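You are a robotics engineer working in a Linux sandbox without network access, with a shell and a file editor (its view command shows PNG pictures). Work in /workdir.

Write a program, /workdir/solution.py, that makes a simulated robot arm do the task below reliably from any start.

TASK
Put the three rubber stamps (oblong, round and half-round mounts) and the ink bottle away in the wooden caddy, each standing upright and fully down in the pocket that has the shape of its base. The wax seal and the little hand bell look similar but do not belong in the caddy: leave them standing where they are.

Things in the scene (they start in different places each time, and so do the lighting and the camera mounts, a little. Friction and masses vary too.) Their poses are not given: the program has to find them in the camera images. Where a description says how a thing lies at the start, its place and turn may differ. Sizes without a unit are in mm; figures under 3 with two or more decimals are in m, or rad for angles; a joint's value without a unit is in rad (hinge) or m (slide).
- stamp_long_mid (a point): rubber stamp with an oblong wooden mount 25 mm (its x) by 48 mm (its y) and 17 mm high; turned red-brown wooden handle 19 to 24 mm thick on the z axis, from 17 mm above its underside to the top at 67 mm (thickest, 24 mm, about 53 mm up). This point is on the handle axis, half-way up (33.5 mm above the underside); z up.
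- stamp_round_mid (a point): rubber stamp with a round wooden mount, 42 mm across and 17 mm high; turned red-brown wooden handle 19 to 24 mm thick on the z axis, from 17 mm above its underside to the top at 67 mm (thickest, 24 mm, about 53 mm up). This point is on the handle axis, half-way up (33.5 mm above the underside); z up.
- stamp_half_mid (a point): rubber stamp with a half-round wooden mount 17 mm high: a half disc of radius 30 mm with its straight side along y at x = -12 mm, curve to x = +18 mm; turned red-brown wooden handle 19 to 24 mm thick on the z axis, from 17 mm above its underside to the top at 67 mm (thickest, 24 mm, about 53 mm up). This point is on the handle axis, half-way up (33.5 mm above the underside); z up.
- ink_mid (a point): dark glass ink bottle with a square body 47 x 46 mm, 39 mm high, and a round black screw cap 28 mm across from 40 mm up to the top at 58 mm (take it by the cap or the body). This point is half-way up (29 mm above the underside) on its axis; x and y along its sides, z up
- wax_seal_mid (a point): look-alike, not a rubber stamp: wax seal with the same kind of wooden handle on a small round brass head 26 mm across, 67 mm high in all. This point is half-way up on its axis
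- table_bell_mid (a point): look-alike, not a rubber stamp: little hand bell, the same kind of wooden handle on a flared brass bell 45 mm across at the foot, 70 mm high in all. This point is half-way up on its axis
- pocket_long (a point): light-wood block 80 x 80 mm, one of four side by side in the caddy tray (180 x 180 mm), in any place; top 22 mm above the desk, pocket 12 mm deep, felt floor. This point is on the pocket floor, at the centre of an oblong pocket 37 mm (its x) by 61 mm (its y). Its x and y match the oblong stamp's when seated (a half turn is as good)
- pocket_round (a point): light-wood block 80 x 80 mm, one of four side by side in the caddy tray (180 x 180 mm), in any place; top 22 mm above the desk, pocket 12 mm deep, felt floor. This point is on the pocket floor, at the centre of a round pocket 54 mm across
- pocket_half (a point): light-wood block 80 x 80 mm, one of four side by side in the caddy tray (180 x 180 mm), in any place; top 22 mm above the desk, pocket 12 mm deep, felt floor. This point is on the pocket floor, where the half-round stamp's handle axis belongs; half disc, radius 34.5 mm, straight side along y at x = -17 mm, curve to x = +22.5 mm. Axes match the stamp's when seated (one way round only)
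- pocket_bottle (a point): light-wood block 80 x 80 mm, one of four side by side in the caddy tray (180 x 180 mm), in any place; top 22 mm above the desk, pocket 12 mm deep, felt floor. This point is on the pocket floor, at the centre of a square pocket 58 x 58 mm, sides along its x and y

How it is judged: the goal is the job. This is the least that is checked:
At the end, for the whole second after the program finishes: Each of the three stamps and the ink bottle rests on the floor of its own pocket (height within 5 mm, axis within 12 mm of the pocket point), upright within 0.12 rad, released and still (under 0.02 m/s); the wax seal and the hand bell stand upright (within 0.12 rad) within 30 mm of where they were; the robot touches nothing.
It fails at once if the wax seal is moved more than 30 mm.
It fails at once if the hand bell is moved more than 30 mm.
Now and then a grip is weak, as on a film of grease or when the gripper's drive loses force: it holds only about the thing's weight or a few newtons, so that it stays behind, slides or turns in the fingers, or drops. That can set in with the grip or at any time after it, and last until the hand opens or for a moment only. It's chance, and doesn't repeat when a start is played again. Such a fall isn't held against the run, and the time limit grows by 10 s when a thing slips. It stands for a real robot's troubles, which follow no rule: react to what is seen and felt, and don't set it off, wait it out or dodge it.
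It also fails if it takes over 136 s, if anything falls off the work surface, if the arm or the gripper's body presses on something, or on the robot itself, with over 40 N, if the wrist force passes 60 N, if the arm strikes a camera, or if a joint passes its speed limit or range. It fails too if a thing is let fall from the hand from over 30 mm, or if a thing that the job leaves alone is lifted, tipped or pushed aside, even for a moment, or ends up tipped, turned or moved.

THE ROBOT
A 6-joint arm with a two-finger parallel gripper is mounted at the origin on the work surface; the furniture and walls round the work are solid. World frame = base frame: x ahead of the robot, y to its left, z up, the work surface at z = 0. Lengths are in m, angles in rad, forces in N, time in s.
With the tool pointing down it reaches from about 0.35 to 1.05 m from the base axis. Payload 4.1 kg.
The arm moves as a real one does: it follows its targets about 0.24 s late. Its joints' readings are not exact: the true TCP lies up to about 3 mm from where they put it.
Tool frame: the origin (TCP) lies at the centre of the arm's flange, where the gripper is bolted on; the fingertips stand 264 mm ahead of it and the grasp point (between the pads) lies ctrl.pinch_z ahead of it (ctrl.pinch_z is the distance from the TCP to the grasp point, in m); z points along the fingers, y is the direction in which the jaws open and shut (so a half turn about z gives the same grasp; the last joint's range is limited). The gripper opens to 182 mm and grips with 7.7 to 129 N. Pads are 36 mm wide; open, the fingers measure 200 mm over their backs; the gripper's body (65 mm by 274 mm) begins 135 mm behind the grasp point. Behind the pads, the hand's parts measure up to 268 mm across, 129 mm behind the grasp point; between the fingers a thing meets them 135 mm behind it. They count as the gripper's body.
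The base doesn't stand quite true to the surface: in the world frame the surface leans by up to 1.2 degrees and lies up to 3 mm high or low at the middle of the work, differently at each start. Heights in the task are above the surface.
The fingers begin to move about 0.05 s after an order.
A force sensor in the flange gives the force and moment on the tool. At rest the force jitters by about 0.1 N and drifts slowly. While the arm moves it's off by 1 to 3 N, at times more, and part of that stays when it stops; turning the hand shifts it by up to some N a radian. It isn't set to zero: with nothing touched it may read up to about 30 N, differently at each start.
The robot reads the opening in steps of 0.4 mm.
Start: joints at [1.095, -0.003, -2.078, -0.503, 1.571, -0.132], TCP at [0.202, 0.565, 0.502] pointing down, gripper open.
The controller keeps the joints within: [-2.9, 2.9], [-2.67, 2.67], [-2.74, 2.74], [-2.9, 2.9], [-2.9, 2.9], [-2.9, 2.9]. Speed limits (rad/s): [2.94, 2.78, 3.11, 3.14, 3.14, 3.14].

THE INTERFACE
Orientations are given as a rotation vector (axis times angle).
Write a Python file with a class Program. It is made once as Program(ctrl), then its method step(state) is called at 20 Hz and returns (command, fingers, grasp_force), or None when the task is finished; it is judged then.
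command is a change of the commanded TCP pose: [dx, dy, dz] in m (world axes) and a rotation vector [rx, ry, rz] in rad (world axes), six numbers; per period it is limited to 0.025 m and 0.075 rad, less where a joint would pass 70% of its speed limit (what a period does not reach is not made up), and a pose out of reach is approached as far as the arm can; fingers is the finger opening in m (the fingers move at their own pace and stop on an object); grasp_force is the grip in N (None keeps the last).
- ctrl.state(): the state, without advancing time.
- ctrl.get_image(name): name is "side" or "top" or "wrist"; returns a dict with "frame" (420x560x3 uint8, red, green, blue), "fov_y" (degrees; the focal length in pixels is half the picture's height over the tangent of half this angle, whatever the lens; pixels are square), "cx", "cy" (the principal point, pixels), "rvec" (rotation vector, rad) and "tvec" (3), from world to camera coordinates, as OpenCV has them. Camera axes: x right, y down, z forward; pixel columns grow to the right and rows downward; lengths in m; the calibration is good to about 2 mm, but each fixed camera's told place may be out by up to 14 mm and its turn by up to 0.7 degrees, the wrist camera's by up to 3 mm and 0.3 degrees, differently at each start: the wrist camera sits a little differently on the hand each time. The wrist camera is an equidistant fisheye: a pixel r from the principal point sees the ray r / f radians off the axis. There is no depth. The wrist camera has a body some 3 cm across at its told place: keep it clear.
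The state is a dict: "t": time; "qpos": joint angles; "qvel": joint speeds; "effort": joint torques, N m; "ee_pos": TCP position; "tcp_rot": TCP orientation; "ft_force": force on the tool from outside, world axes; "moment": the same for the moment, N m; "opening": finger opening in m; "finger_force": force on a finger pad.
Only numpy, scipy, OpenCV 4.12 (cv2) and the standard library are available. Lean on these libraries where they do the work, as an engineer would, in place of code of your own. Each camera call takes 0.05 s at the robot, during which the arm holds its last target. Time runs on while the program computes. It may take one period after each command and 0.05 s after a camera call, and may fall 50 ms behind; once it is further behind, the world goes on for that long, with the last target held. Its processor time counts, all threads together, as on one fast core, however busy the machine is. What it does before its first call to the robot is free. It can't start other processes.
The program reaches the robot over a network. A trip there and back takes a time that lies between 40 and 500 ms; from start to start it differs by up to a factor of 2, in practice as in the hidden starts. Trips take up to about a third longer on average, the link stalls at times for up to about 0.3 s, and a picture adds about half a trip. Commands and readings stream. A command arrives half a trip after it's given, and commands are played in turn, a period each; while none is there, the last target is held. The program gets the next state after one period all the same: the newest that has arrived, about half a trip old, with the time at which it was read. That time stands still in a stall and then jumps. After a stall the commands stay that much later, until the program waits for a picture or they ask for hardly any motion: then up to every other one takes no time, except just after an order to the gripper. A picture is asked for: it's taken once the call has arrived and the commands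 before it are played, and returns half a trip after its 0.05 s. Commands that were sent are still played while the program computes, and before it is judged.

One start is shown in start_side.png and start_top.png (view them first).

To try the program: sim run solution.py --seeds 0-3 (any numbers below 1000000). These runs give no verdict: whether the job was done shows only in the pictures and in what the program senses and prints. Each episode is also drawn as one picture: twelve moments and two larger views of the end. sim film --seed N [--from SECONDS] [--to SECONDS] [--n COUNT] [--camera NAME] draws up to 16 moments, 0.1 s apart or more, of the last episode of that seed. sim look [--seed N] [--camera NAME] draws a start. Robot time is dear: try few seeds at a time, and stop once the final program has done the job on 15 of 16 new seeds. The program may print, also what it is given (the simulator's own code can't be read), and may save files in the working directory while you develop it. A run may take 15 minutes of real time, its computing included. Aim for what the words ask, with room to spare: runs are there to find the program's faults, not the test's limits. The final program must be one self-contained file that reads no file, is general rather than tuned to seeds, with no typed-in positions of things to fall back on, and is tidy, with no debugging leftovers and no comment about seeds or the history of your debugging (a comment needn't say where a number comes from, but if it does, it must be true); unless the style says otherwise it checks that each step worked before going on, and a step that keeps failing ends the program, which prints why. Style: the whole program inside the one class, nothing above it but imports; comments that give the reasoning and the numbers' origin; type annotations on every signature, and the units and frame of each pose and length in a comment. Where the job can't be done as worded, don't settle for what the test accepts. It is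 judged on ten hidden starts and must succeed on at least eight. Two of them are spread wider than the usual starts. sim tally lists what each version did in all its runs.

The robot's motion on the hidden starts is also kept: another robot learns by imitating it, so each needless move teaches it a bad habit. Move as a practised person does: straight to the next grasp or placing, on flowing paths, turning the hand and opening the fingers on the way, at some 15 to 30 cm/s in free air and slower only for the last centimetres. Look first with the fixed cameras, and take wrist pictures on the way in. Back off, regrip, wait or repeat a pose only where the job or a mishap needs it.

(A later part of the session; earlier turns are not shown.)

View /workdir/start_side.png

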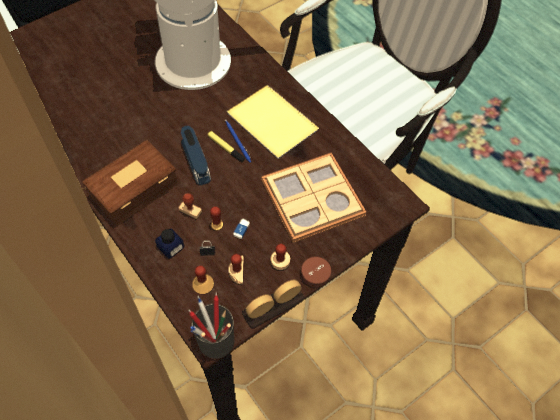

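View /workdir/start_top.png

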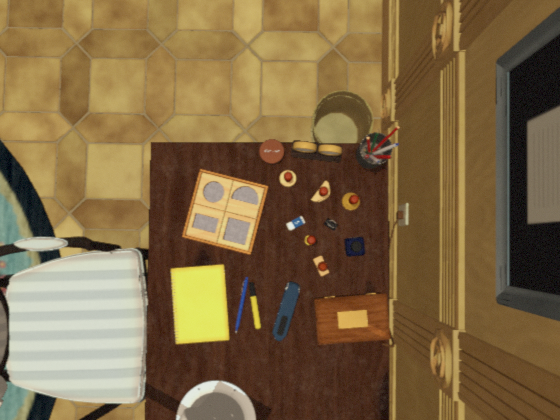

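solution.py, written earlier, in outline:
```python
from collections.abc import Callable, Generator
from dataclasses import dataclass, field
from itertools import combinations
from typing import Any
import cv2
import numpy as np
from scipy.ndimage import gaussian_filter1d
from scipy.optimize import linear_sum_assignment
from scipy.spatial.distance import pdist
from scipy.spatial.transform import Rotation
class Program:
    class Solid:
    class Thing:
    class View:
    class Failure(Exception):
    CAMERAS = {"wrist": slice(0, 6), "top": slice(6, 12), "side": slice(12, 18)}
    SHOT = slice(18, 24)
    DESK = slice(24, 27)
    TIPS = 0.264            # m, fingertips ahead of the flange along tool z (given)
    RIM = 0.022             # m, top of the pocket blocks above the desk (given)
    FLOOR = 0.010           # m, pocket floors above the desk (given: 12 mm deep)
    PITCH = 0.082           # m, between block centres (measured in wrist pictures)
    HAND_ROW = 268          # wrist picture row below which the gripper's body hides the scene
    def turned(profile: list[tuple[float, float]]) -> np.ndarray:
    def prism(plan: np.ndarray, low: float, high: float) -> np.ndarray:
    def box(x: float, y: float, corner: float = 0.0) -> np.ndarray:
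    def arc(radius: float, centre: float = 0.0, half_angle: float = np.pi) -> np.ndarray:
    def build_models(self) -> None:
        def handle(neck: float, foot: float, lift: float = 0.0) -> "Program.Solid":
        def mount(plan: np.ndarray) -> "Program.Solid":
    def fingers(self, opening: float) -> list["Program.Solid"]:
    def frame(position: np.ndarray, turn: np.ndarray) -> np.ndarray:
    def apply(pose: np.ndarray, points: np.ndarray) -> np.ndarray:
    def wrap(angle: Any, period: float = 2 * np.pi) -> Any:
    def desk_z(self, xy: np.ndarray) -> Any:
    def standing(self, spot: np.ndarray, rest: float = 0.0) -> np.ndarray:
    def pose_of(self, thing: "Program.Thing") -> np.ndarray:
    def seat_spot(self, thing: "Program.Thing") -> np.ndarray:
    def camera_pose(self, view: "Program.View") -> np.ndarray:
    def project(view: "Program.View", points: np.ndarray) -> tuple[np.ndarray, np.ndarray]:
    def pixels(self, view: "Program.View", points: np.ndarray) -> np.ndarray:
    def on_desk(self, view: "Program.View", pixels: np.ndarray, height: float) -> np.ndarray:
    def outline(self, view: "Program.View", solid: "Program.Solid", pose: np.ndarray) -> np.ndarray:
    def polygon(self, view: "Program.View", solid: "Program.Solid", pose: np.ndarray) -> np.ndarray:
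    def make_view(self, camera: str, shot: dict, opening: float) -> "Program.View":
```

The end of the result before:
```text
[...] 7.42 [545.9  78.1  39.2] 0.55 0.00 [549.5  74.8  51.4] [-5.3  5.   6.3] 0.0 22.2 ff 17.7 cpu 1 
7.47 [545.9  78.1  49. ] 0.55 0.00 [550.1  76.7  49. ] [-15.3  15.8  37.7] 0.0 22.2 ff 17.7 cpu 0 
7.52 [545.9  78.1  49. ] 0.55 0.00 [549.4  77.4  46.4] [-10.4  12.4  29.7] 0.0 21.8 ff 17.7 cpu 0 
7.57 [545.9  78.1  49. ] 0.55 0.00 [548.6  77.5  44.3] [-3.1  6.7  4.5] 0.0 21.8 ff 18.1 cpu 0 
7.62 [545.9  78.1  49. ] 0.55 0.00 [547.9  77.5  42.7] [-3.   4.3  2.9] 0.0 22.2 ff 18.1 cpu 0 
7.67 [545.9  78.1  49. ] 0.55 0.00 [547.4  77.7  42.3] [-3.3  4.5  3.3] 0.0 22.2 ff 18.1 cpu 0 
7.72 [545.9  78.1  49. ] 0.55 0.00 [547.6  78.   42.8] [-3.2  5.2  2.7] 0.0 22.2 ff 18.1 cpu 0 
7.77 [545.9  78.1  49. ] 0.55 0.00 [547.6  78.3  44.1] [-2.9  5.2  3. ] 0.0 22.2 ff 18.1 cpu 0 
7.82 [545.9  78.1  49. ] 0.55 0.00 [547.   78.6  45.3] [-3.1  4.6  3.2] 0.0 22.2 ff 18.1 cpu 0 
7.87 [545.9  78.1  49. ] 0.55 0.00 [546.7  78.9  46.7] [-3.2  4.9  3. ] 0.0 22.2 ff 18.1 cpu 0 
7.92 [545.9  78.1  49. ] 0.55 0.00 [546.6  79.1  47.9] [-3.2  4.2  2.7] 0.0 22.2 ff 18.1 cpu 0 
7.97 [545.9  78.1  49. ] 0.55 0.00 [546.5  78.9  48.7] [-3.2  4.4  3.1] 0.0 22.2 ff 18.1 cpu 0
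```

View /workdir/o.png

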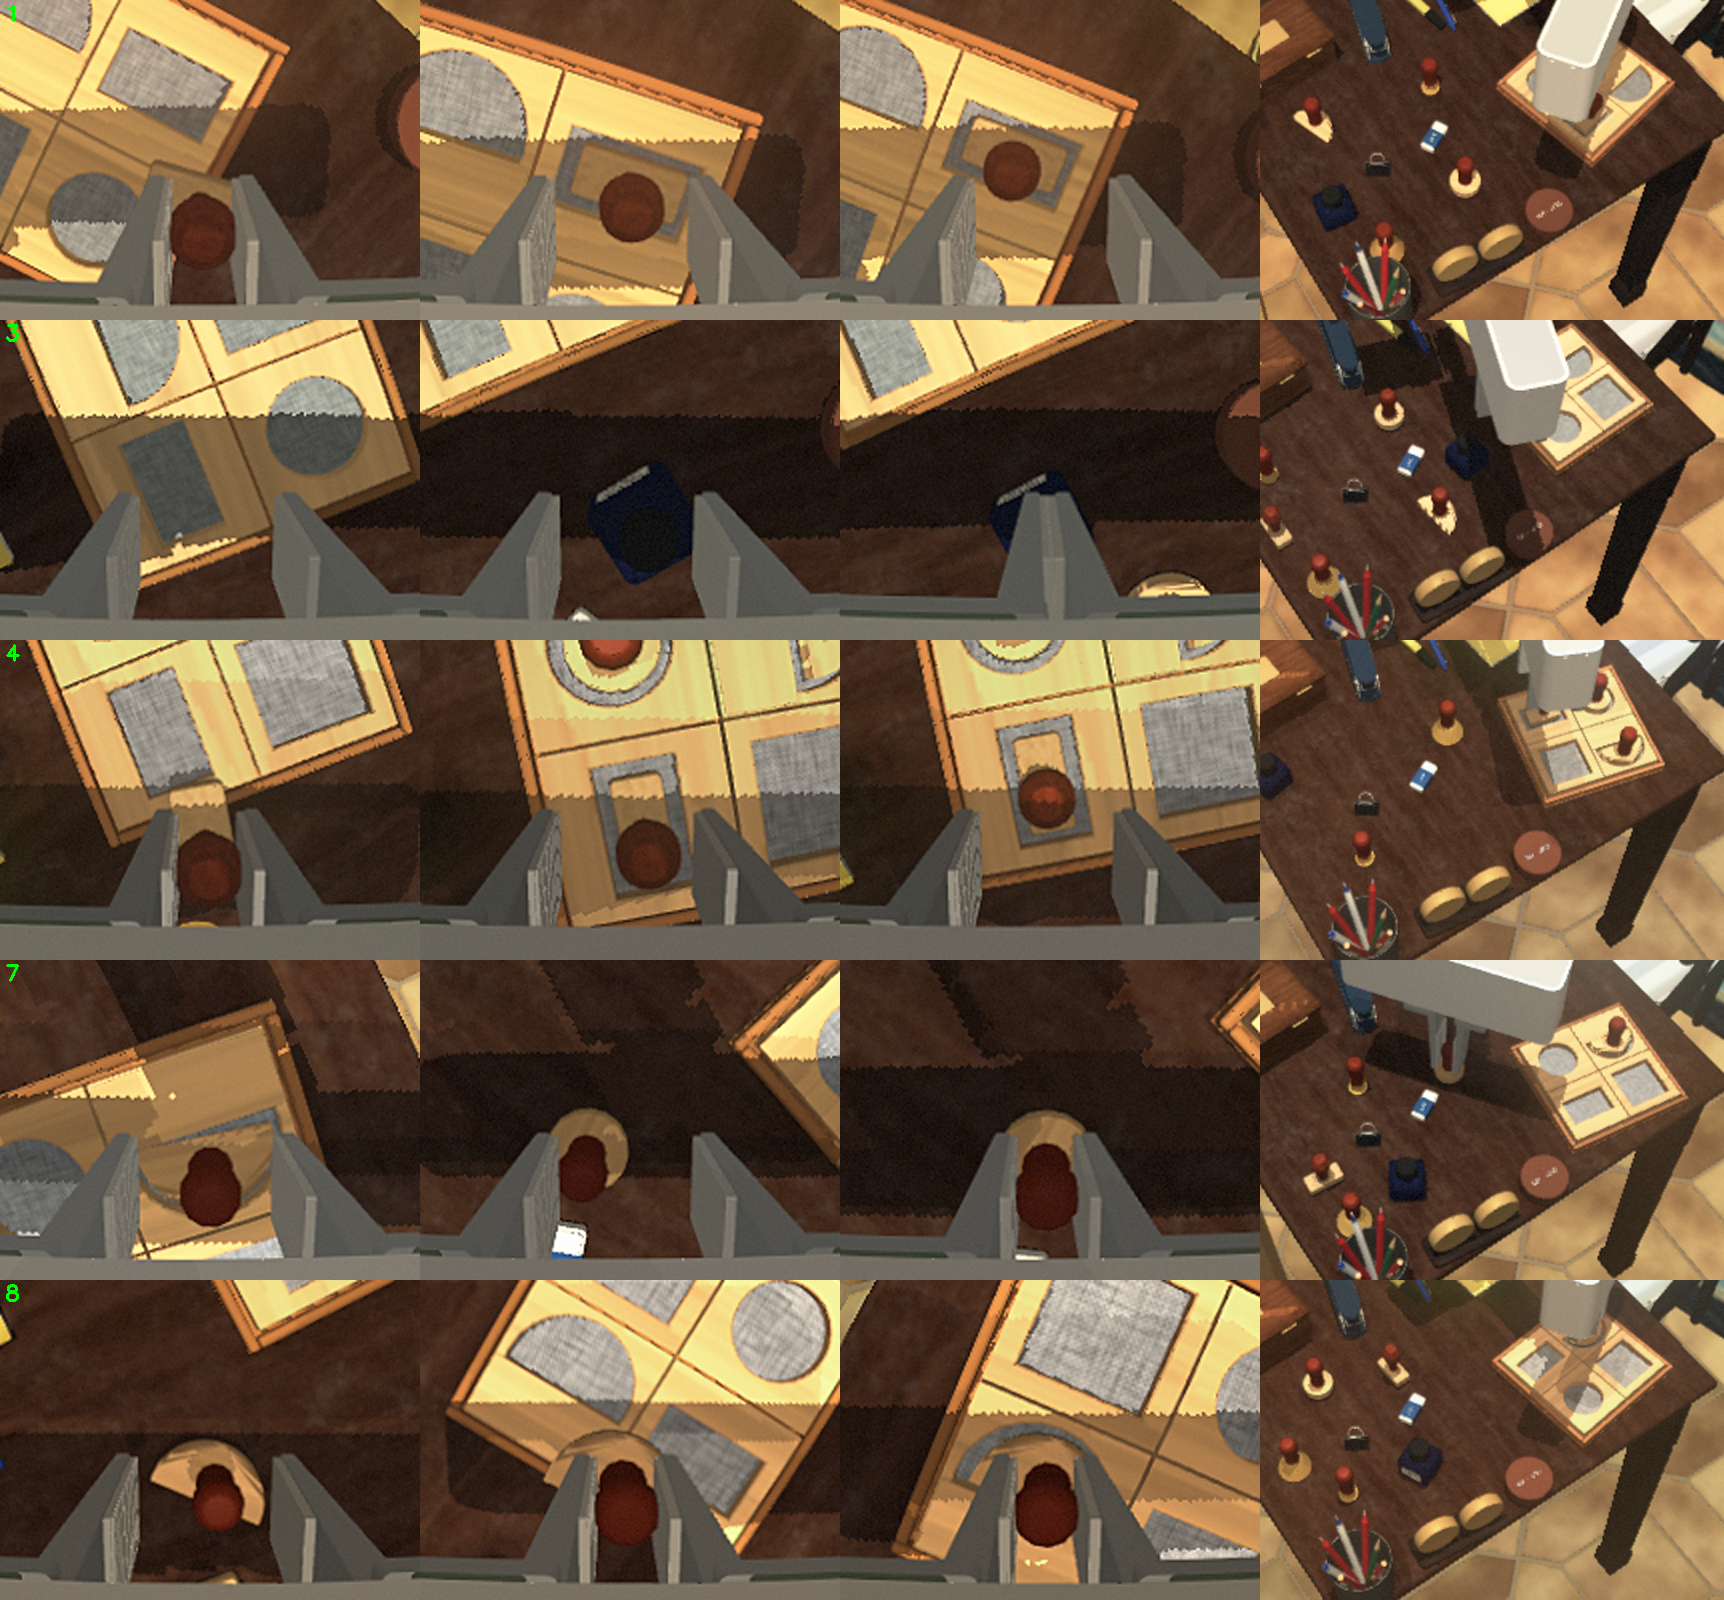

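```bash
cd /workdir; cat > kin.py <<'E'
import pickle,glob,numpy as np,cv2
from scipy.spatial.transform import Rotation as R
from scipy.optimize import least_squares
from scipy.signal import lfilter
np.set_printoptions(precision=4,suppress=True,linewidth=220)
def basis(Q):
    a,b=Q[:,1],Q[:,1]-Q[:,2];c=b+Q[:,3]
    return np.c_[np.ones(len(Q)),np.sin(a),np.cos(a),np.sin(b),np.cos(b),np.sin(c),np.cos(c)]
L=[pickle.load(open('data/ep_%d.pkl'%s,'rb'))[0] for s in (2,5,6)]
S=[l[0] for x in L for l in x];Q=np.array([s['qpos'] for s in S]);P=np.array([s['ee_pos'] for s in S])
r=P[:,0]*np.cos(Q[:,0])+P[:,1]*np.sin(Q[:,0]);lat=-P[:,0]*np.sin(Q[:,0])+P[:,1]*np.cos(Q[:,0])
cr=np.linalg.lstsq(basis(Q),r)[0];cz=np.linalg.lstsq(basis(Q),P[:,2])[0];d=lat.mean()
print(cr,cz,d,lat.std(),(basis(Q)@cr-r).std())
def ik(h):
    out=[];q=np.array([0,-2.078])
    for x,y,z,yaw,_ in h:
        rr=np.sqrt(x*x+y*y-d*d);q1=np.arctan2(y,x)-np.arctan2(d,rr)
        f=lambda q:(basis(np.array([[0,q[0],q[1],np.pi/2-q[0]+q[1]]]))@np.c_[cr,cz])[0]-[rr,z+.264]
        q=least_squares(f,q).x;out.append([q1,q[0],q[1],np.pi/2-q[0]+q[1],np.pi/2,q1-yaw])
    return np.array(out)
img=np.full((1500,1900,3),255,np.uint8)
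log=L[1];t=np.array([l[0]['t'] for l in log]);qc=ik([l[1] for l in log]);qa=np.array([l[0]['qpos'] for l in log])
for k,log in enumerate(L):
  t=np.array([l[0]['t'] for l in log]);qc=ik([l[1] for l in log]);qa=np.array([l[0]['qpos'] for l in log])
  pics=pickle.load(open('data/ep_%d.pkl'%(2,5,6)[k],'rb'))[1]
  tc=t.copy()
  for n,i,_ in pics:
      if i+1<len(t): tc[i]=t[i+1]-.05
  g=np.arange(0,t[-1],.005)
  for j in (0,1,2,3,5):
    def sim(x):
        c=np.interp(g-x[0],tc,qc[:,j])-qc[0,j];a=np.exp(-.005/abs(x[1]));return np.interp(t,g,lfilter([1-a],[1,-a],c))+qc[0,j]-qa[:,j]
    o=least_squares(sim,[.2,.1],loss='soft_l1',f_scale=.003);print(k,j,o.x,o.fun.std())
    if k==1 and j<4:
        m=(t>3)&(t<16)
        for y,c in ((qc[:,j],(0,0,255)),(qa[:,j],(255,0,0)),(qa[:,j]+o.fun,(0,160,0))):
            lo,hi=qc[m,j].min(),qc[m,j].max()
            cv2.polylines(img,[np.c_[(t[m]-3)*145,370*j+360-(y[m]-lo)/(hi-lo)*340].astype('i4')],False,c,1,cv2.LINE_AA)
        cv2.polylines(img,[np.c_[(t[m]-3)*145,370*j+180-o.fun[m]*10000].astype('i4')],False,(0,0,0),1,cv2.LINE_AA)
cv2.imwrite('o.png',img)
E
python3 kin.py
cat > v9.py <<'E'
import pickle,numpy as np,cv2
from solution import Program
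rows=[]
for seed,i in ((1,5),(4,11),(3,3),(8,4),(7,6)):
    log,pics,*_=pickle.load(open('data/ep_%d.pkl'%seed,'rb'))
    p=Program.__new__(Program);p.build_models();v=p.make_view('wrist',pics[i][2],.1);m=v.maps;f=pics[i][2]['frame']
    L=np.log(cv2.GaussianBlur(f.astype('f4'),(3,3),.7)+4);a=L[...,0]-L[...,1]
    r=[f,np.dstack([m['red'],m['wood'],m['felt']])*255,np.dstack([m['grey'],m['black'],m['blue']])*255,cv2.applyColorMap(np.clip((a+.3)/1.6*255,0,255).astype('u1'),cv2.COLORMAP_TURBO)[...,::-1]]
    rows.append(np.hstack([cv2.resize(x[140:268,200:360].astype('u1'),None,fx=3,fy=3) for x in r]))
    print(np.median(a[:268][m['desk']>0]),m['desk'].mean())
cv2.imwrite('o2.png',np.vstack(rows)[...,::-1])
E
python3 v9.py
```

View /workdir/o.png

View /workdir/o2.png

```text
[ 0.      0.4483 -0.      0.4265 -0.      0.2227  0.0518] [ 0.3115  0.      0.4483  0.      0.4265 -0.0518  0.2227] 0.07874404670606902 5.0301261659218494e-05 1.5120931370090834e-10
0 0 [0.2572 0.1136] 0.0046803759494934
0 1 [0.264  0.1093] 0.002779529991760445
0 2 [0.2543 0.1263] 0.003330145468809748
0 3 [0.2333 0.1404] 0.0034931163354048646
0 5 [0.224  0.1343] 0.0022681468167210037
1 0 [0.236  0.1143] 0.004842556340350143
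1 1 [0.2383 0.1118] 0.0030124724178881685
1 2 [0.219  0.1277] 0.003970028638019282
1 3 [0.2064 0.1423] 0.003704662108139657
1 5 [0.1985 0.1369] 0.002760883449429191
2 0 [0.2559 0.122 ] 0.005358790676956751
2 1 [0.2716 0.1078] 0.003693482142121291
2 2 [0.2541 0.1327] 0.004388628196351296
2 3 [0.2393 0.1408] 0.004014033602101421
2 5 [0.2273 0.1381] 0.0026249856019770084
0.39494836 0.32076225
0.41354394 0.35878864
0.38225222 0.42042243
0.46697283 0.2741871
0.42276788 0.5786647
```

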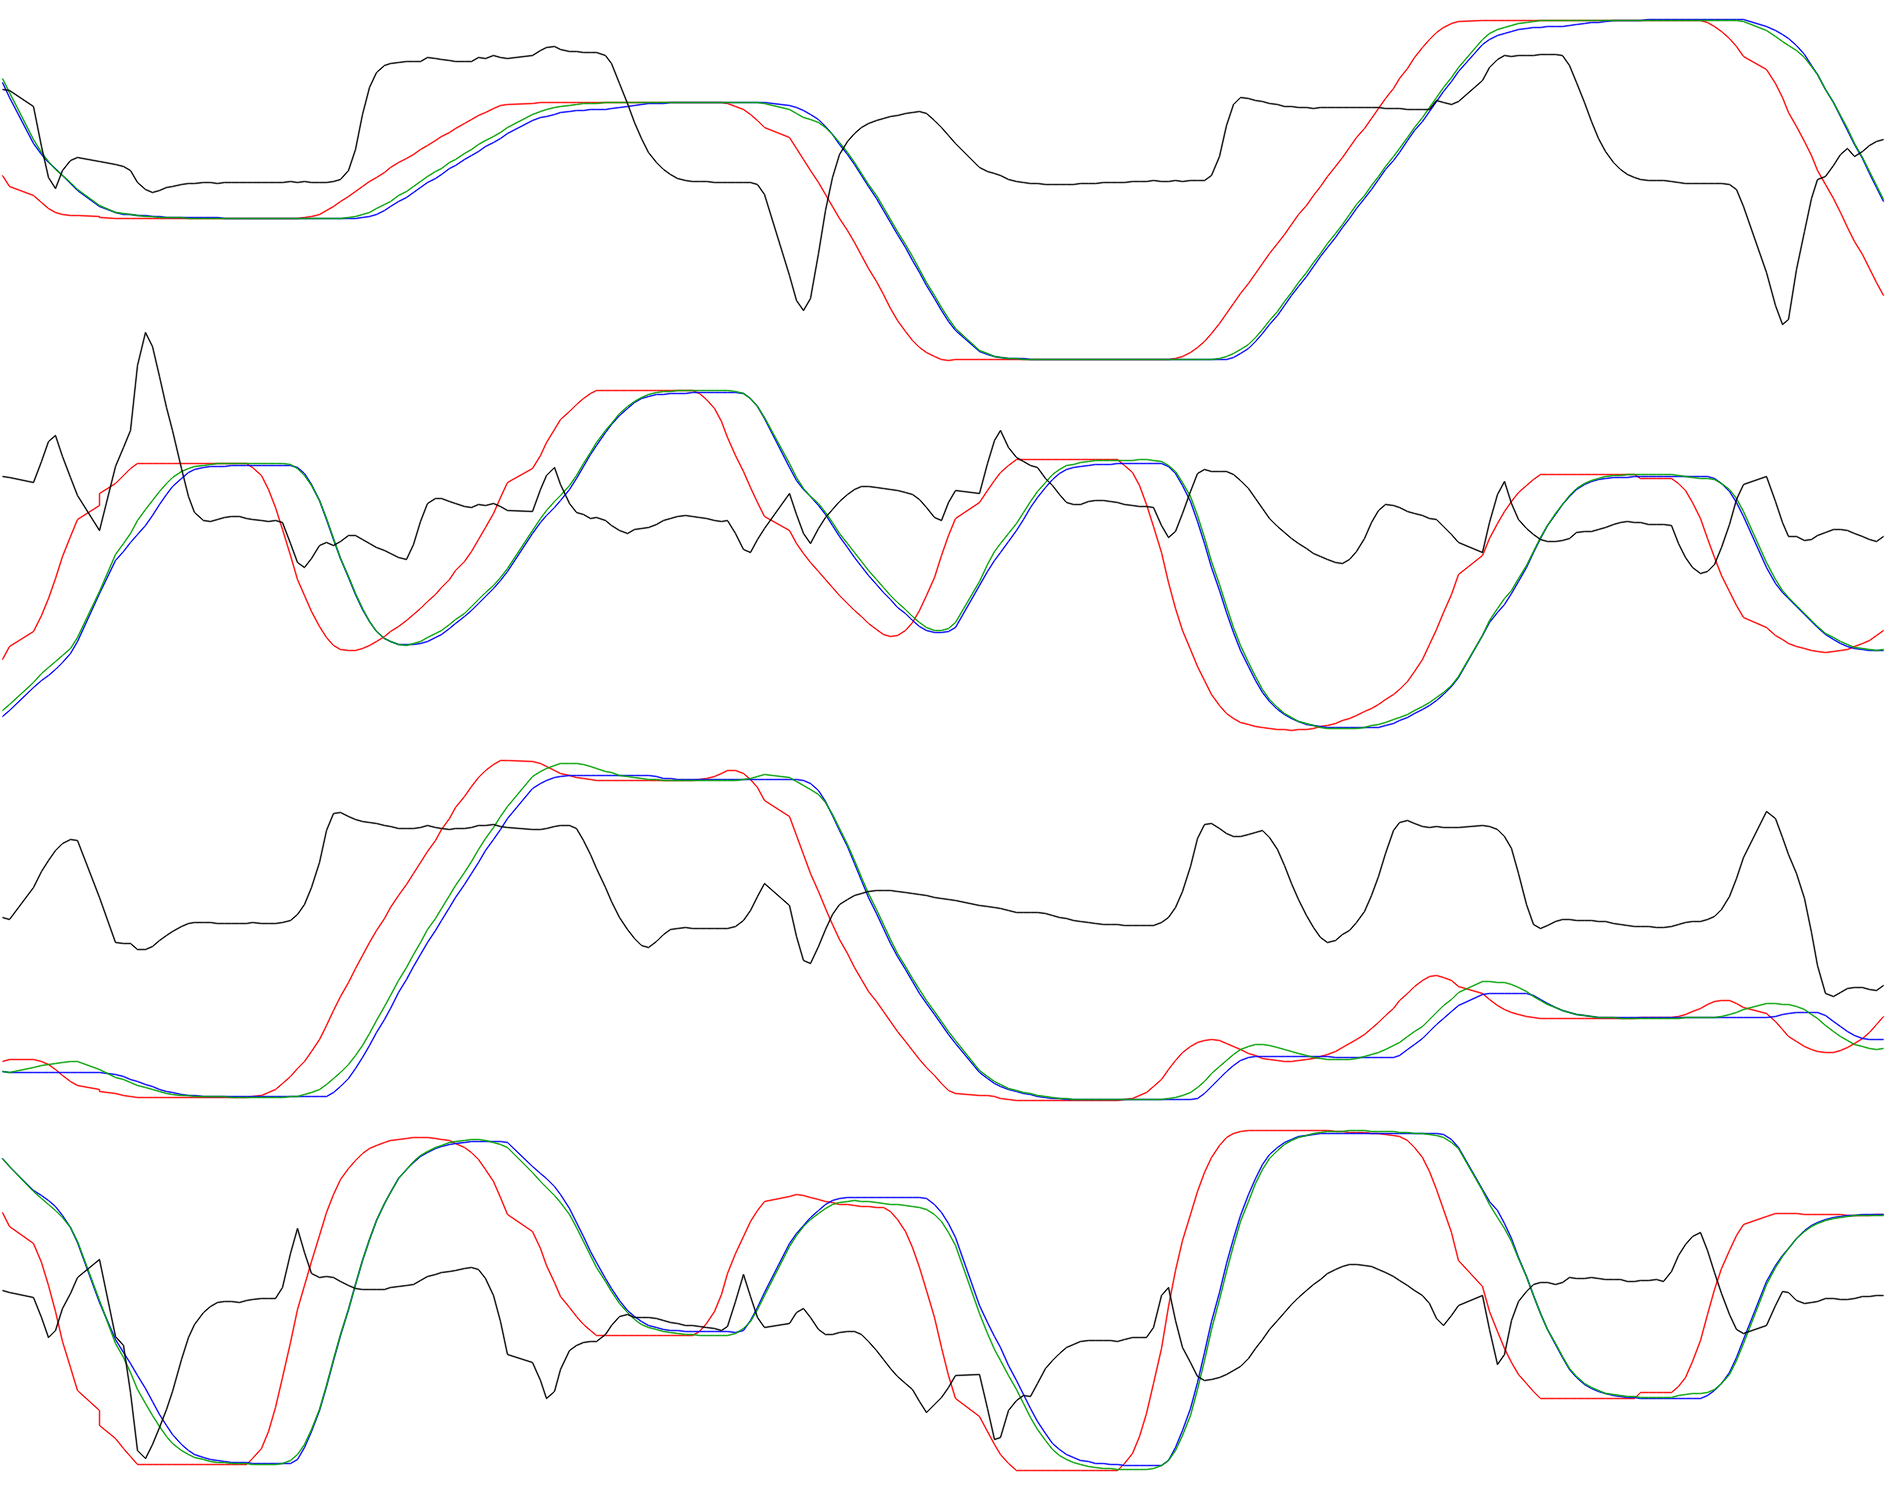

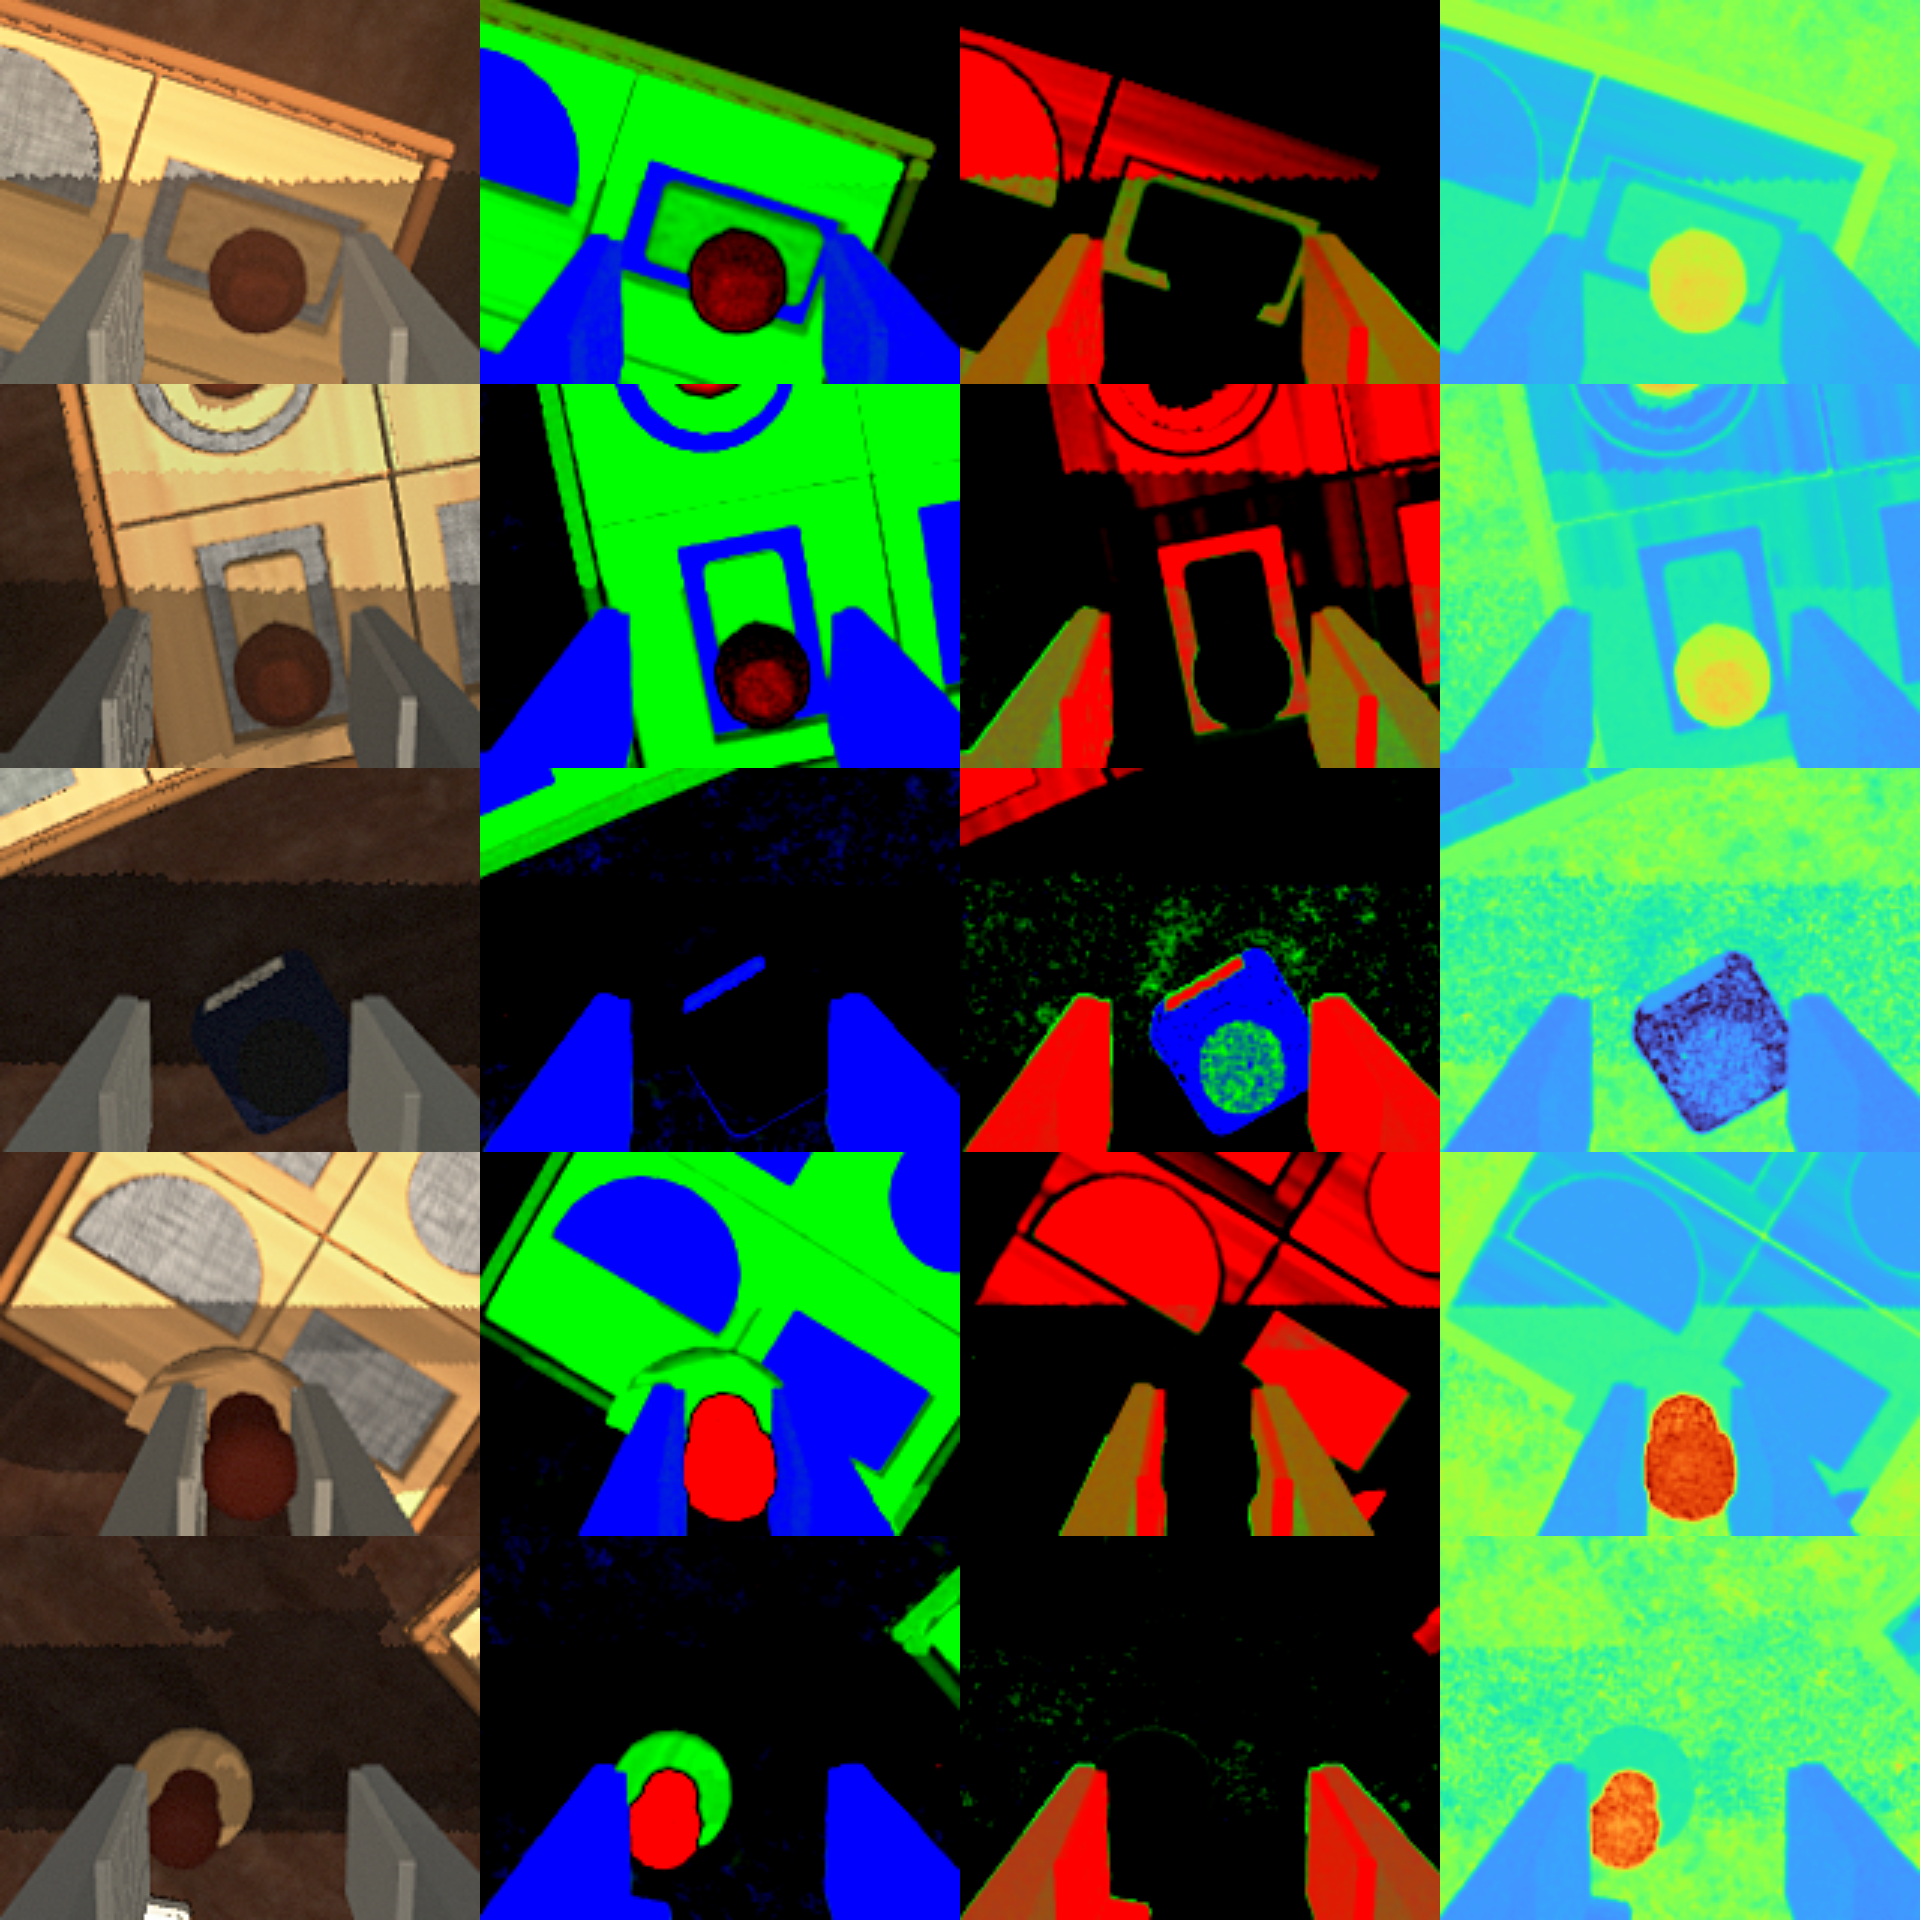

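```bash
cd /workdir; cat > kin2.py <<'E'
exec(open('kin.py').read().split('img=np.full')[0])
log,pics,*_=pickle.load(open('data/ep_5.pkl','rb'))
t=np.array([l[0]['t'] for l in log]);qc=ik([l[1] for l in log]);qa=np.array([l[0]['qpos'] for l in log]);ef=np.array([l[0]['effort'] for l in log]);qv=np.array([l[0]['qvel'] for l in log])
pi={p[1] for p in pics}
np.set_printoptions(precision=1,suppress=True,linewidth=220,formatter={'float':lambda x:'%7.1f'%x})
for i in range(len(t)):
    if 6.0<t[i]<11.4: print('%5.2f'%t[i],qc[i,:4]*1e3,(qa[i,:4])*1e3,qv[i,:4]*1e3,ef[i,:4],'PIC' if i in pi else '')
E
python3 kin2.py
```

```text
[ 0.      0.4483 -0.      0.4265 -0.      0.2227  0.0518] [ 0.3115  0.      0.4483  0.      0.4265 -0.0518  0.2227] 0.07874404670606902 5.0301261659218494e-05 1.5120931370090834e-10
 6.04 [ -169.0    86.8 -2334.7  -850.7] [ -244.8    25.5 -2404.2  -859.1] [  187.6   128.1   174.8    54.9] [   35.2    10.6    43.8    -0.8] 
 6.10 [ -160.4    97.2 -2326.3  -852.8] [ -234.0    33.4 -2394.1  -856.5] [  183.6   142.3   171.7    36.8] [   35.1     7.3    44.3    -0.9] 
 6.14 [ -151.8   108.5 -2318.1  -855.8] [ -226.3    39.6 -2386.9  -855.1] [  180.8   151.3   170.6    25.5] [   35.1     6.2    44.5    -0.9] 
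 6.20 [ -143.4   120.8 -2310.2  -860.2] [ -215.9    48.8 -2376.9  -853.9] [  179.5   159.9   171.6    13.4] [   35.1     6.0    44.5    -0.9] 
 6.25 [ -135.1   134.3 -2302.6  -866.1] [ -206.9    57.0 -2368.3  -853.5] [  177.0   170.9   171.8     2.0] [   35.1     6.4    44.4    -0.9] 
 6.30 [ -127.0   149.3 -2295.7  -874.1] [ -198.1    65.8 -2359.8  -853.5] [  175.2   180.1   170.1     0.3] [   35.1     7.1    44.2    -1.6] 
 6.35 [ -119.5   165.9 -2289.7  -884.8] [ -189.3    75.1 -2351.3  -853.5] [  174.2   192.8   170.5     0.6] [   35.0     8.0    43.9    -3.2] 
 6.40 [ -112.7   184.2 -2285.1  -898.6] [ -180.6    85.1 -2342.9  -853.5] [  174.2   207.6   167.2    -1.0] [   34.9     9.1    43.6    -6.0] 
 6.45 [ -107.2   204.3 -2282.6  -916.1] [ -172.0    96.0 -2334.7  -853.5] [  170.0   226.6   162.8    -0.5] [   34.7    10.5    43.1   -10.1] 
 6.50 [ -103.3   224.5 -2282.0  -935.7] [ -163.6   107.8 -2326.8  -854.1] [  169.7   248.4   152.8   -52.6] [   34.2    11.8    42.9   -13.7] PIC
 6.67 [ -101.2   243.2 -2282.9  -955.3] [ -136.5   158.1 -2303.7  -881.4] [  126.4   300.3    96.6  -178.6] [   26.8   -12.5    37.8   -12.2] 
 6.72 [ -100.4   260.0 -2284.7  -974.0] [ -130.9   171.8 -2299.7  -889.3] [   93.1   243.5    64.0  -135.0] [   25.0   -29.1    38.0   -12.4] 
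 6.77 [ -100.3   277.1 -2287.4  -993.7] [ -127.5   180.8 -2297.5  -894.6] [   73.7   196.4    44.6  -133.5] [   27.2   -17.4    39.2   -13.2] 
 6.83 [ -100.2   293.4 -2289.9 -1012.5] [ -123.7   191.8 -2295.5  -904.4] [   59.5   195.4    27.9  -203.9] [   29.4     8.4    39.4   -13.2] 
 6.87 [ -100.2   306.9 -2292.0 -1028.1] [ -121.3   200.6 -2294.5  -913.7] [   54.0   225.4    18.1  -244.4] [   29.1    15.9    38.2   -12.9] 
 6.92 [ -100.2   317.8 -2293.8 -1040.8] [ -118.5   215.2 -2293.9  -929.3] [   41.3   273.2     4.2  -288.5] [   28.1    14.8    36.8   -12.9] 
 6.97 [ -100.2   327.0 -2295.2 -1051.4] [ -116.7   229.6 -2293.9  -944.4] [   32.1   304.6    -0.2  -316.7] [   27.6     9.2    32.6   -13.2] 
 7.03 [ -100.2   334.4 -2296.2 -1059.8] [ -115.4   245.2 -2293.8  -960.6] [   21.4   316.4    -0.3  -329.9] [   27.8     1.2    26.8   -13.1] 
 7.08 [ -100.2   340.6 -2297.1 -1066.9] [ -114.5   260.9 -2293.8  -977.0] [   14.4   308.9    -1.3  -323.7] [   28.2    -7.2    20.6   -13.0] 
 7.12 [ -100.2   345.8 -2297.7 -1072.8] [ -114.0   273.4 -2293.8  -990.2] [    8.0   292.6    -0.9  -307.6] [   28.6   -12.7    15.6   -13.0] 
 7.17 [ -100.2   345.8 -2297.7 -1072.8] [ -113.4   289.5 -2293.8 -1007.5] [   17.2   262.9     1.1  -290.9] [   34.0   -14.5    11.8   -13.0] 
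 7.22 [ -100.2   345.8 -2297.7 -1072.8] [ -112.3   299.9 -2293.8 -1019.1] [   30.8   237.2     2.5  -264.6] [   33.9   -16.6     9.5   -12.8] 
 7.28 [ -100.2   345.8 -2297.7 -1072.8] [ -110.2   312.7 -2293.8 -1033.4] [   41.5   201.2     1.5  -222.3] [   31.8   -18.7     5.8   -12.7] 
 7.33 [ -100.2   345.8 -2297.7 -1072.8] [ -108.1   322.0 -2293.8 -1043.7] [   43.8   168.0    -3.8  -179.8] [   30.3   -23.1     2.8   -12.2] 
 7.38 [ -100.2   345.8 -2297.7 -1072.8] [ -106.1   329.3 -2293.9 -1051.3] [   37.0   123.9     0.4  -126.4] [   29.3   -26.7     0.2   -12.5] 
 7.42 [ -100.2   345.8 -2297.7 -1072.8] [ -104.5   334.4 -2293.8 -1056.8] [   31.0    82.5     0.8   -92.0] [   28.8   -26.1    -2.3   -12.6] 
 7.47 [ -100.2   345.8 -2297.7 -1072.8] [ -103.1   337.7 -2294.1 -1060.8] [   23.7    48.8   -16.1   -67.3] [   28.6   -22.5    -1.3   -12.2] 
 7.53 [ -100.2   345.8 -2297.7 -1072.8] [ -102.1   339.5 -2295.0 -1063.4] [   18.3    26.2   -20.1   -41.7] [   28.5   -18.7     0.9   -12.4] 
 7.58 [ -100.2   345.8 -2297.7 -1072.8] [ -101.3   340.5 -2295.9 -1065.1] [   11.6    16.4   -14.4   -28.6] [   28.5   -15.8     1.9   -12.5] 
 7.62 [ -100.2   345.8 -2297.7 -1072.8] [ -100.8   341.1 -2296.4 -1066.3] [    9.6     8.0    -8.5   -18.8] [   28.6   -13.9     1.8   -12.4] 
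 7.67 [ -100.2   345.8 -2297.7 -1072.8] [ -100.4   341.4 -2296.7 -1067.1] [    3.8     7.3    -4.4   -12.8] [   28.7   -12.9     1.4   -12.4] 
 7.72 [ -100.2   345.8 -2297.7 -1072.8] [ -100.2   341.8 -2296.8 -1067.6] [    3.3     5.7    -1.1    -6.8] [   28.9   -12.5     1.1   -12.4] 
 7.78 [ -100.2   345.8 -2297.7 -1072.8] [ -100.1   342.0 -2296.8 -1068.0] [    1.4     6.2     0.4    -4.4] [   29.0   -12.2     0.7   -12.3] 
 7.83 [ -100.2   341.7 -2297.2 -1068.1] [ -100.1   342.3 -2296.8 -1068.3] [    1.0     5.6     0.5    -4.1] [   29.1   -12.1     0.5   -12.2] 
 7.88 [ -100.2   334.0 -2296.2 -1059.4] [ -100.0   342.5 -2296.8 -1068.4] [    0.5     5.9    -0.0    -0.7] [   29.1   -12.2     0.3   -12.3] 
 7.92 [ -100.2   321.5 -2294.3 -1045.0] [ -100.0   342.7 -2296.8 -1068.5] [    1.7     4.4     0.7    -1.5] [   29.2   -12.3     0.1   -12.3] 
 7.97 [ -100.7   304.6 -2292.1 -1025.9] [ -100.0   342.9 -2296.8 -1068.5] [   -0.1    -2.7     0.1     0.7] [   29.1   -16.8     0.3   -11.6] 
 8.02 [ -103.0   283.0 -2290.4 -1002.5] [ -100.0   342.8 -2296.8 -1068.5] [    0.9     1.2    -1.2    -1.1] [   29.1   -32.3     1.0    -9.6] 
 8.07 [ -107.6   259.9 -2290.3  -979.4] [ -100.0   342.8 -2296.8 -1068.5] [   -0.4    -3.1    -0.2     1.0] [   29.0   -74.9     3.7    -2.9] 
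 8.12 [ -114.6   238.6 -2292.4  -960.2] [ -100.0   341.1 -2296.8 -1066.2] [    0.5   -71.9    -3.4   133.6] [   28.3   -99.7     8.0     1.3] 
 8.18 [ -124.0   218.3 -2296.6  -944.2] [ -100.0   335.0 -2296.8 -1055.7] [   -0.3  -173.2    -0.9   267.1] [   24.8  -110.1    14.0     0.0] 
 8.22 [ -136.1   198.8 -2303.3  -931.3] [ -100.0   323.7 -2296.9 -1040.8] [    2.3  -274.3     0.3   324.9] [   15.0  -110.0    20.2    -0.2] 
 8.28 [ -151.5   179.8 -2312.7  -921.7] [ -100.0   307.9 -2296.8 -1024.0] [    0.5  -348.8    -0.7   339.3] [   -2.3   -94.0    22.5    -0.3] PIC
 8.44 [ -170.6   161.4 -2324.9  -915.5] [ -105.5   243.8 -2296.9  -968.9] [  -97.3  -360.4    -0.2   264.7] [  -38.1   -41.7     3.2    -0.6] 
 8.49 [ -192.5   144.9 -2339.2  -913.3] [ -110.7   227.7 -2296.8  -957.1] [ -106.9  -281.7    -0.2   209.4] [  -35.9   -27.9    -1.3    -0.2] 
 8.54 [ -215.2   131.3 -2354.0  -914.5] [ -116.4   215.5 -2297.3  -947.8] [ -122.3  -212.3   -29.3   175.1] [  -42.4   -43.7    -4.7     0.2] 
 8.59 [ -238.2   119.4 -2368.4  -917.0] [ -123.6   205.4 -2300.0  -939.1] [ -171.9  -203.5   -81.2   168.7] [  -51.1   -67.3    -6.5    -0.2] 
 8.64 [ -261.5   107.9 -2382.1  -919.2] [ -133.9   194.6 -2305.3  -931.0] [ -241.8  -232.5  -136.7   147.3] [  -56.2   -78.8    -7.0    -0.6] 
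 8.69 [ -285.2    96.8 -2395.1  -921.0] [ -147.8   182.0 -2313.5  -924.5] [ -311.1  -271.7  -188.3   111.9] [  -57.1   -76.4    -6.3    -0.8] 
 8.74 [ -309.3    86.1 -2407.3  -922.6] [ -164.8   167.8 -2324.0  -920.0] [ -365.9  -288.9  -226.5    67.8] [  -52.2   -65.5    -4.1    -0.9] 
 8.79 [ -333.7    75.8 -2418.9  -924.0] [ -183.9   153.3 -2335.8  -917.6] [ -395.1  -284.2  -246.6    32.1] [  -50.0   -57.3    -2.7    -0.8] 
 8.84 [ -358.5    66.1 -2429.8  -925.1] [ -204.3   139.4 -2348.3  -916.6] [ -418.6  -268.5  -255.3    12.4] [  -49.4   -53.8    -1.8    -0.7] 
 8.89 [ -383.6    56.8 -2440.0  -926.0] [ -225.6   126.3 -2361.1  -916.4] [ -435.1  -254.3  -257.3     0.1] [  -49.1   -52.9    -0.9    -0.9] 
 8.94 [ -409.2    48.0 -2449.5  -926.7] [ -247.8   113.9 -2373.9  -916.4] [ -450.6  -237.8  -255.0    -1.7] [  -49.0   -52.9    -0.2    -1.7] 
 8.99 [ -435.1    39.7 -2458.3  -927.2] [ -270.7   102.3 -2386.5  -916.4] [ -465.6  -226.9  -247.0     2.0] [  -48.9   -52.9     0.6    -2.8] 
 9.04 [ -461.4    32.1 -2466.4  -927.6] [ -294.1    91.2 -2398.8  -916.4] [ -474.4  -218.4  -239.8     1.6] [  -48.8   -52.6     1.1    -4.0] 
 9.09 [ -488.1    25.3 -2473.8  -928.4] [ -318.1    80.6 -2410.5  -916.4] [ -483.0  -207.0  -228.4     0.6] [  -48.9   -51.9     1.5    -5.1] 
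 9.14 [ -515.1    21.9 -2481.4  -932.5] [ -342.5    70.5 -2421.6  -916.4] [ -492.5  -196.7  -216.5     1.2] [  -49.1   -50.9     1.8    -6.1] 
 9.19 [ -540.9    23.4 -2489.0  -941.7] [ -367.3    60.9 -2432.1  -916.4] [ -500.8  -186.5  -204.7     0.4] [  -49.3   -49.9     2.1    -7.0] 
 9.24 [ -562.8    30.0 -2496.3  -955.6] [ -392.5    51.9 -2441.9  -916.4] [ -507.7  -174.9  -191.1    -0.7] [  -49.6   -48.5     2.3    -7.8] 
 9.29 [ -580.5    41.1 -2503.2  -973.5] [ -418.2    43.3 -2451.1  -916.4] [ -518.2  -161.4  -178.8    -0.7] [  -49.8   -44.5     2.2    -9.1] 
 9.34 [ -594.6    56.4 -2509.8  -995.5] [ -444.2    35.8 -2459.7  -916.4] [ -521.0  -134.7  -166.2     0.8] [  -49.0   -36.7     1.6   -12.0] 
 9.39 [ -605.5    75.8 -2516.3 -1021.3] [ -470.2    30.2 -2467.9  -918.0] [ -517.5   -93.0  -162.8   -81.3] [  -45.7   -27.4     1.6   -13.2] 
 9.44 [ -613.3    99.9 -2522.7 -1051.8] [ -495.6    27.2 -2475.9  -924.1] [ -497.5   -26.6  -156.3  -153.1] [  -40.8   -18.6     1.3   -12.8] 
 9.49 [ -618.1   128.3 -2528.9 -1086.4] [ -519.6    27.0 -2483.6  -933.1] [ -458.9    -1.6  -150.2  -209.1] [  -35.5    12.2     1.6   -13.6] 
 9.54 [ -619.8   154.8 -2533.5 -1117.5] [ -541.3    28.6 -2491.0  -945.8] [ -407.3    73.2  -144.2  -294.0] [  -31.7    40.7     1.3   -13.2] 
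 9.59 [ -619.7   177.8 -2536.2 -1143.3] [ -560.3    34.7 -2498.1  -962.3] [ -348.5   176.8  -138.9  -364.5] [  -28.9    49.9     0.3   -13.1] PIC
 9.76 [ -619.3   197.7 -2537.4 -1164.2] [ -601.9    89.4 -2519.8 -1039.1] [ -151.9   402.1  -110.3  -438.7] [  -22.5    -3.9     2.7   -12.3] 
 9.81 [ -618.9   214.1 -2537.9 -1181.2] [ -608.2   107.9 -2524.7 -1058.2] [ -103.4   329.8   -83.4  -327.5] [  -23.3   -29.7     4.3   -12.6] 
 9.86 [ -618.7   227.4 -2538.6 -1195.3] [ -612.4   122.3 -2528.3 -1073.2] [  -65.9   254.3   -61.8  -295.7] [  -25.0   -13.1     3.4   -13.6] 
 9.90 [ -618.7   238.0 -2539.7 -1206.9] [ -614.6   132.4 -2530.6 -1086.2] [  -44.5   240.5   -46.0  -324.2] [  -26.4     7.9     1.9   -13.4] 
 9.96 [ -618.7   246.9 -2540.5 -1216.5] [ -616.5   147.2 -2532.9 -1105.8] [  -23.0   269.8   -35.2  -341.7] [  -27.8    19.2     0.2   -12.9] 
10.01 [ -618.7   254.1 -2541.1 -1224.3] [ -617.3   161.4 -2534.5 -1122.9] [  -10.6   294.3   -28.4  -336.1] [  -28.8    14.1    -0.5   -12.7] 
10.06 [ -618.7   254.1 -2541.1 -1224.3] [ -617.7   176.4 -2535.9 -1139.3] [   -6.6   300.6   -26.6  -317.1] [  -29.5     4.1    -1.0   -12.7] 
10.11 [ -618.7   254.1 -2541.1 -1224.3] [ -617.9   191.1 -2537.1 -1154.5] [   -2.7   285.2   -24.8  -300.5] [  -29.8    -1.0    -0.9   -13.1] 
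10.16 [ -618.7   254.1 -2541.1 -1224.3] [ -618.0   204.9 -2538.3 -1169.6] [   -0.1   268.1   -20.1  -297.1] [  -30.1    -3.4    -0.8   -12.8] 
10.21 [ -618.7   254.1 -2541.1 -1224.3] [ -618.1   217.7 -2539.1 -1183.4] [   -0.6   237.3   -14.5  -245.9] [  -30.2   -13.5    -1.1   -12.3] 
10.26 [ -618.7   254.1 -2541.1 -1224.3] [ -618.1   228.3 -2539.8 -1194.0] [   -1.7   186.2   -10.9  -178.1] [  -30.1   -21.4    -1.2   -12.4] 
10.31 [ -618.7   254.1 -2541.1 -1224.3] [ -618.2   236.2 -2540.2 -1201.6] [   -0.6   129.3    -7.3  -127.9] [  -30.1   -22.7    -1.3   -12.4] 
10.36 [ -618.7   254.1 -2541.1 -1224.3] [ -618.2   241.4 -2540.4 -1207.0] [    0.5    81.3    -1.4   -90.3] [  -30.1   -19.3    -1.5   -12.4] 
10.40 [ -618.7   254.1 -2541.1 -1224.3] [ -618.3   244.1 -2540.5 -1210.3] [    0.1    50.9    -1.2   -66.3] [  -30.2   -15.1    -1.8   -12.3] 
10.45 [ -618.7   254.1 -2541.1 -1224.3] [ -618.3   246.0 -2540.5 -1213.1] [   -2.5    27.0     2.6   -46.5] [  -30.3   -10.5    -2.1   -12.3] 
10.51 [ -618.7   254.1 -2541.1 -1224.3] [ -618.3   247.2 -2540.5 -1215.3] [    0.0    15.0     0.5   -31.3] [  -30.3    -6.8    -2.2   -12.2] 
10.56 [ -618.7   254.1 -2541.1 -1224.3] [ -618.4   247.8 -2540.5 -1216.5] [   -1.7     8.9    -0.1   -20.2] [  -30.4    -5.1    -2.3   -12.2] 
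10.61 [ -618.7   254.1 -2541.1 -1224.3] [ -618.4   248.3 -2540.5 -1217.3] [   -1.8     7.7     0.9   -12.5] [  -30.4    -4.4    -2.4   -12.2] 
10.66 [ -618.7   254.1 -2541.1 -1224.3] [ -618.4   248.6 -2540.5 -1217.8] [    0.3     7.7    -1.7   -10.5] [  -30.4    -4.2    -2.4   -12.3] 
10.71 [ -618.7   254.1 -2541.1 -1224.3] [ -618.4   249.0 -2540.5 -1218.2] [   -2.6     7.0     1.8    -5.8] [  -30.3    -4.3    -2.5   -12.2] 
10.76 [ -618.7   247.0 -2540.5 -1216.7] [ -618.5   249.3 -2540.5 -1218.7] [   -0.1     3.5     2.3   -10.4] [  -29.9    -3.6    -2.6   -11.8] 
10.81 [ -618.7   237.1 -2539.6 -1205.9] [ -618.5   249.5 -2540.5 -1219.1] [   -0.6     3.4     0.2    -5.5] [  -29.7    -2.9    -2.6   -11.7] 
10.86 [ -618.7   219.9 -2537.9 -1187.0] [ -618.5   249.7 -2540.5 -1219.3] [   -0.7     0.3    -1.4    -4.8] [  -29.6    -2.4    -2.7   -11.5] 
10.91 [ -618.7   196.2 -2535.1 -1160.6] [ -618.6   249.7 -2540.5 -1219.4] [    0.3     0.2    -1.1     1.6] [  -29.6   -12.2    -2.3   -10.5] 
10.96 [ -618.7   166.8 -2531.2 -1127.2] [ -618.6   249.7 -2540.5 -1219.4] [    0.4     0.0     1.5    -0.1] [  -29.7   -40.6    -1.2    -6.9] 
11.01 [ -618.7   132.2 -2525.5 -1086.9] [ -618.5   249.3 -2540.5 -1219.3] [    0.3   -25.9    -0.1    12.1] [  -29.7   -78.0     1.0     0.1] 
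11.06 [ -618.7    93.0 -2517.9 -1040.1] [ -618.6   245.8 -2540.6 -1213.4] [    0.4  -125.7    -0.1   222.4] [  -29.6  -103.5     5.7     0.9] 
11.11 [ -617.0    59.2 -2510.8  -999.2] [ -618.6   236.4 -2540.5 -1198.8] [    0.3  -251.7     1.7   351.6] [  -29.5  -113.5    13.6    -0.0] 
11.16 [ -612.5    30.6 -2505.1  -964.9] [ -618.6   220.8 -2540.5 -1179.5] [    0.1  -369.2     0.2   425.3] [  -29.5  -108.5    23.7     0.4] 
11.21 [ -605.3     5.6 -2500.6  -935.4] [ -618.6   199.7 -2540.6 -1155.4] [    0.0  -475.6     0.2   542.4] [  -29.5  -106.9    38.3     1.1] 
11.26 [ -595.2   -16.5 -2497.5  -910.2] [ -618.6   173.6 -2539.7 -1125.3] [    0.8  -562.8    41.9   648.7] [  -27.4   -98.0    45.6     0.5] 
11.31 [ -582.1   -36.1 -2495.7  -888.8] [ -618.6   144.0 -2536.2 -1091.6] [    1.9  -614.0    91.1   689.3] [  -19.6   -81.1    44.5     0.3] 
11.36 [ -565.6   -53.3 -2495.2  -871.0] [ -618.6   113.0 -2530.8 -1057.1] [   -0.1  -622.9   114.5   687.6] [   -3.2   -63.3    40.9     0.4]
```

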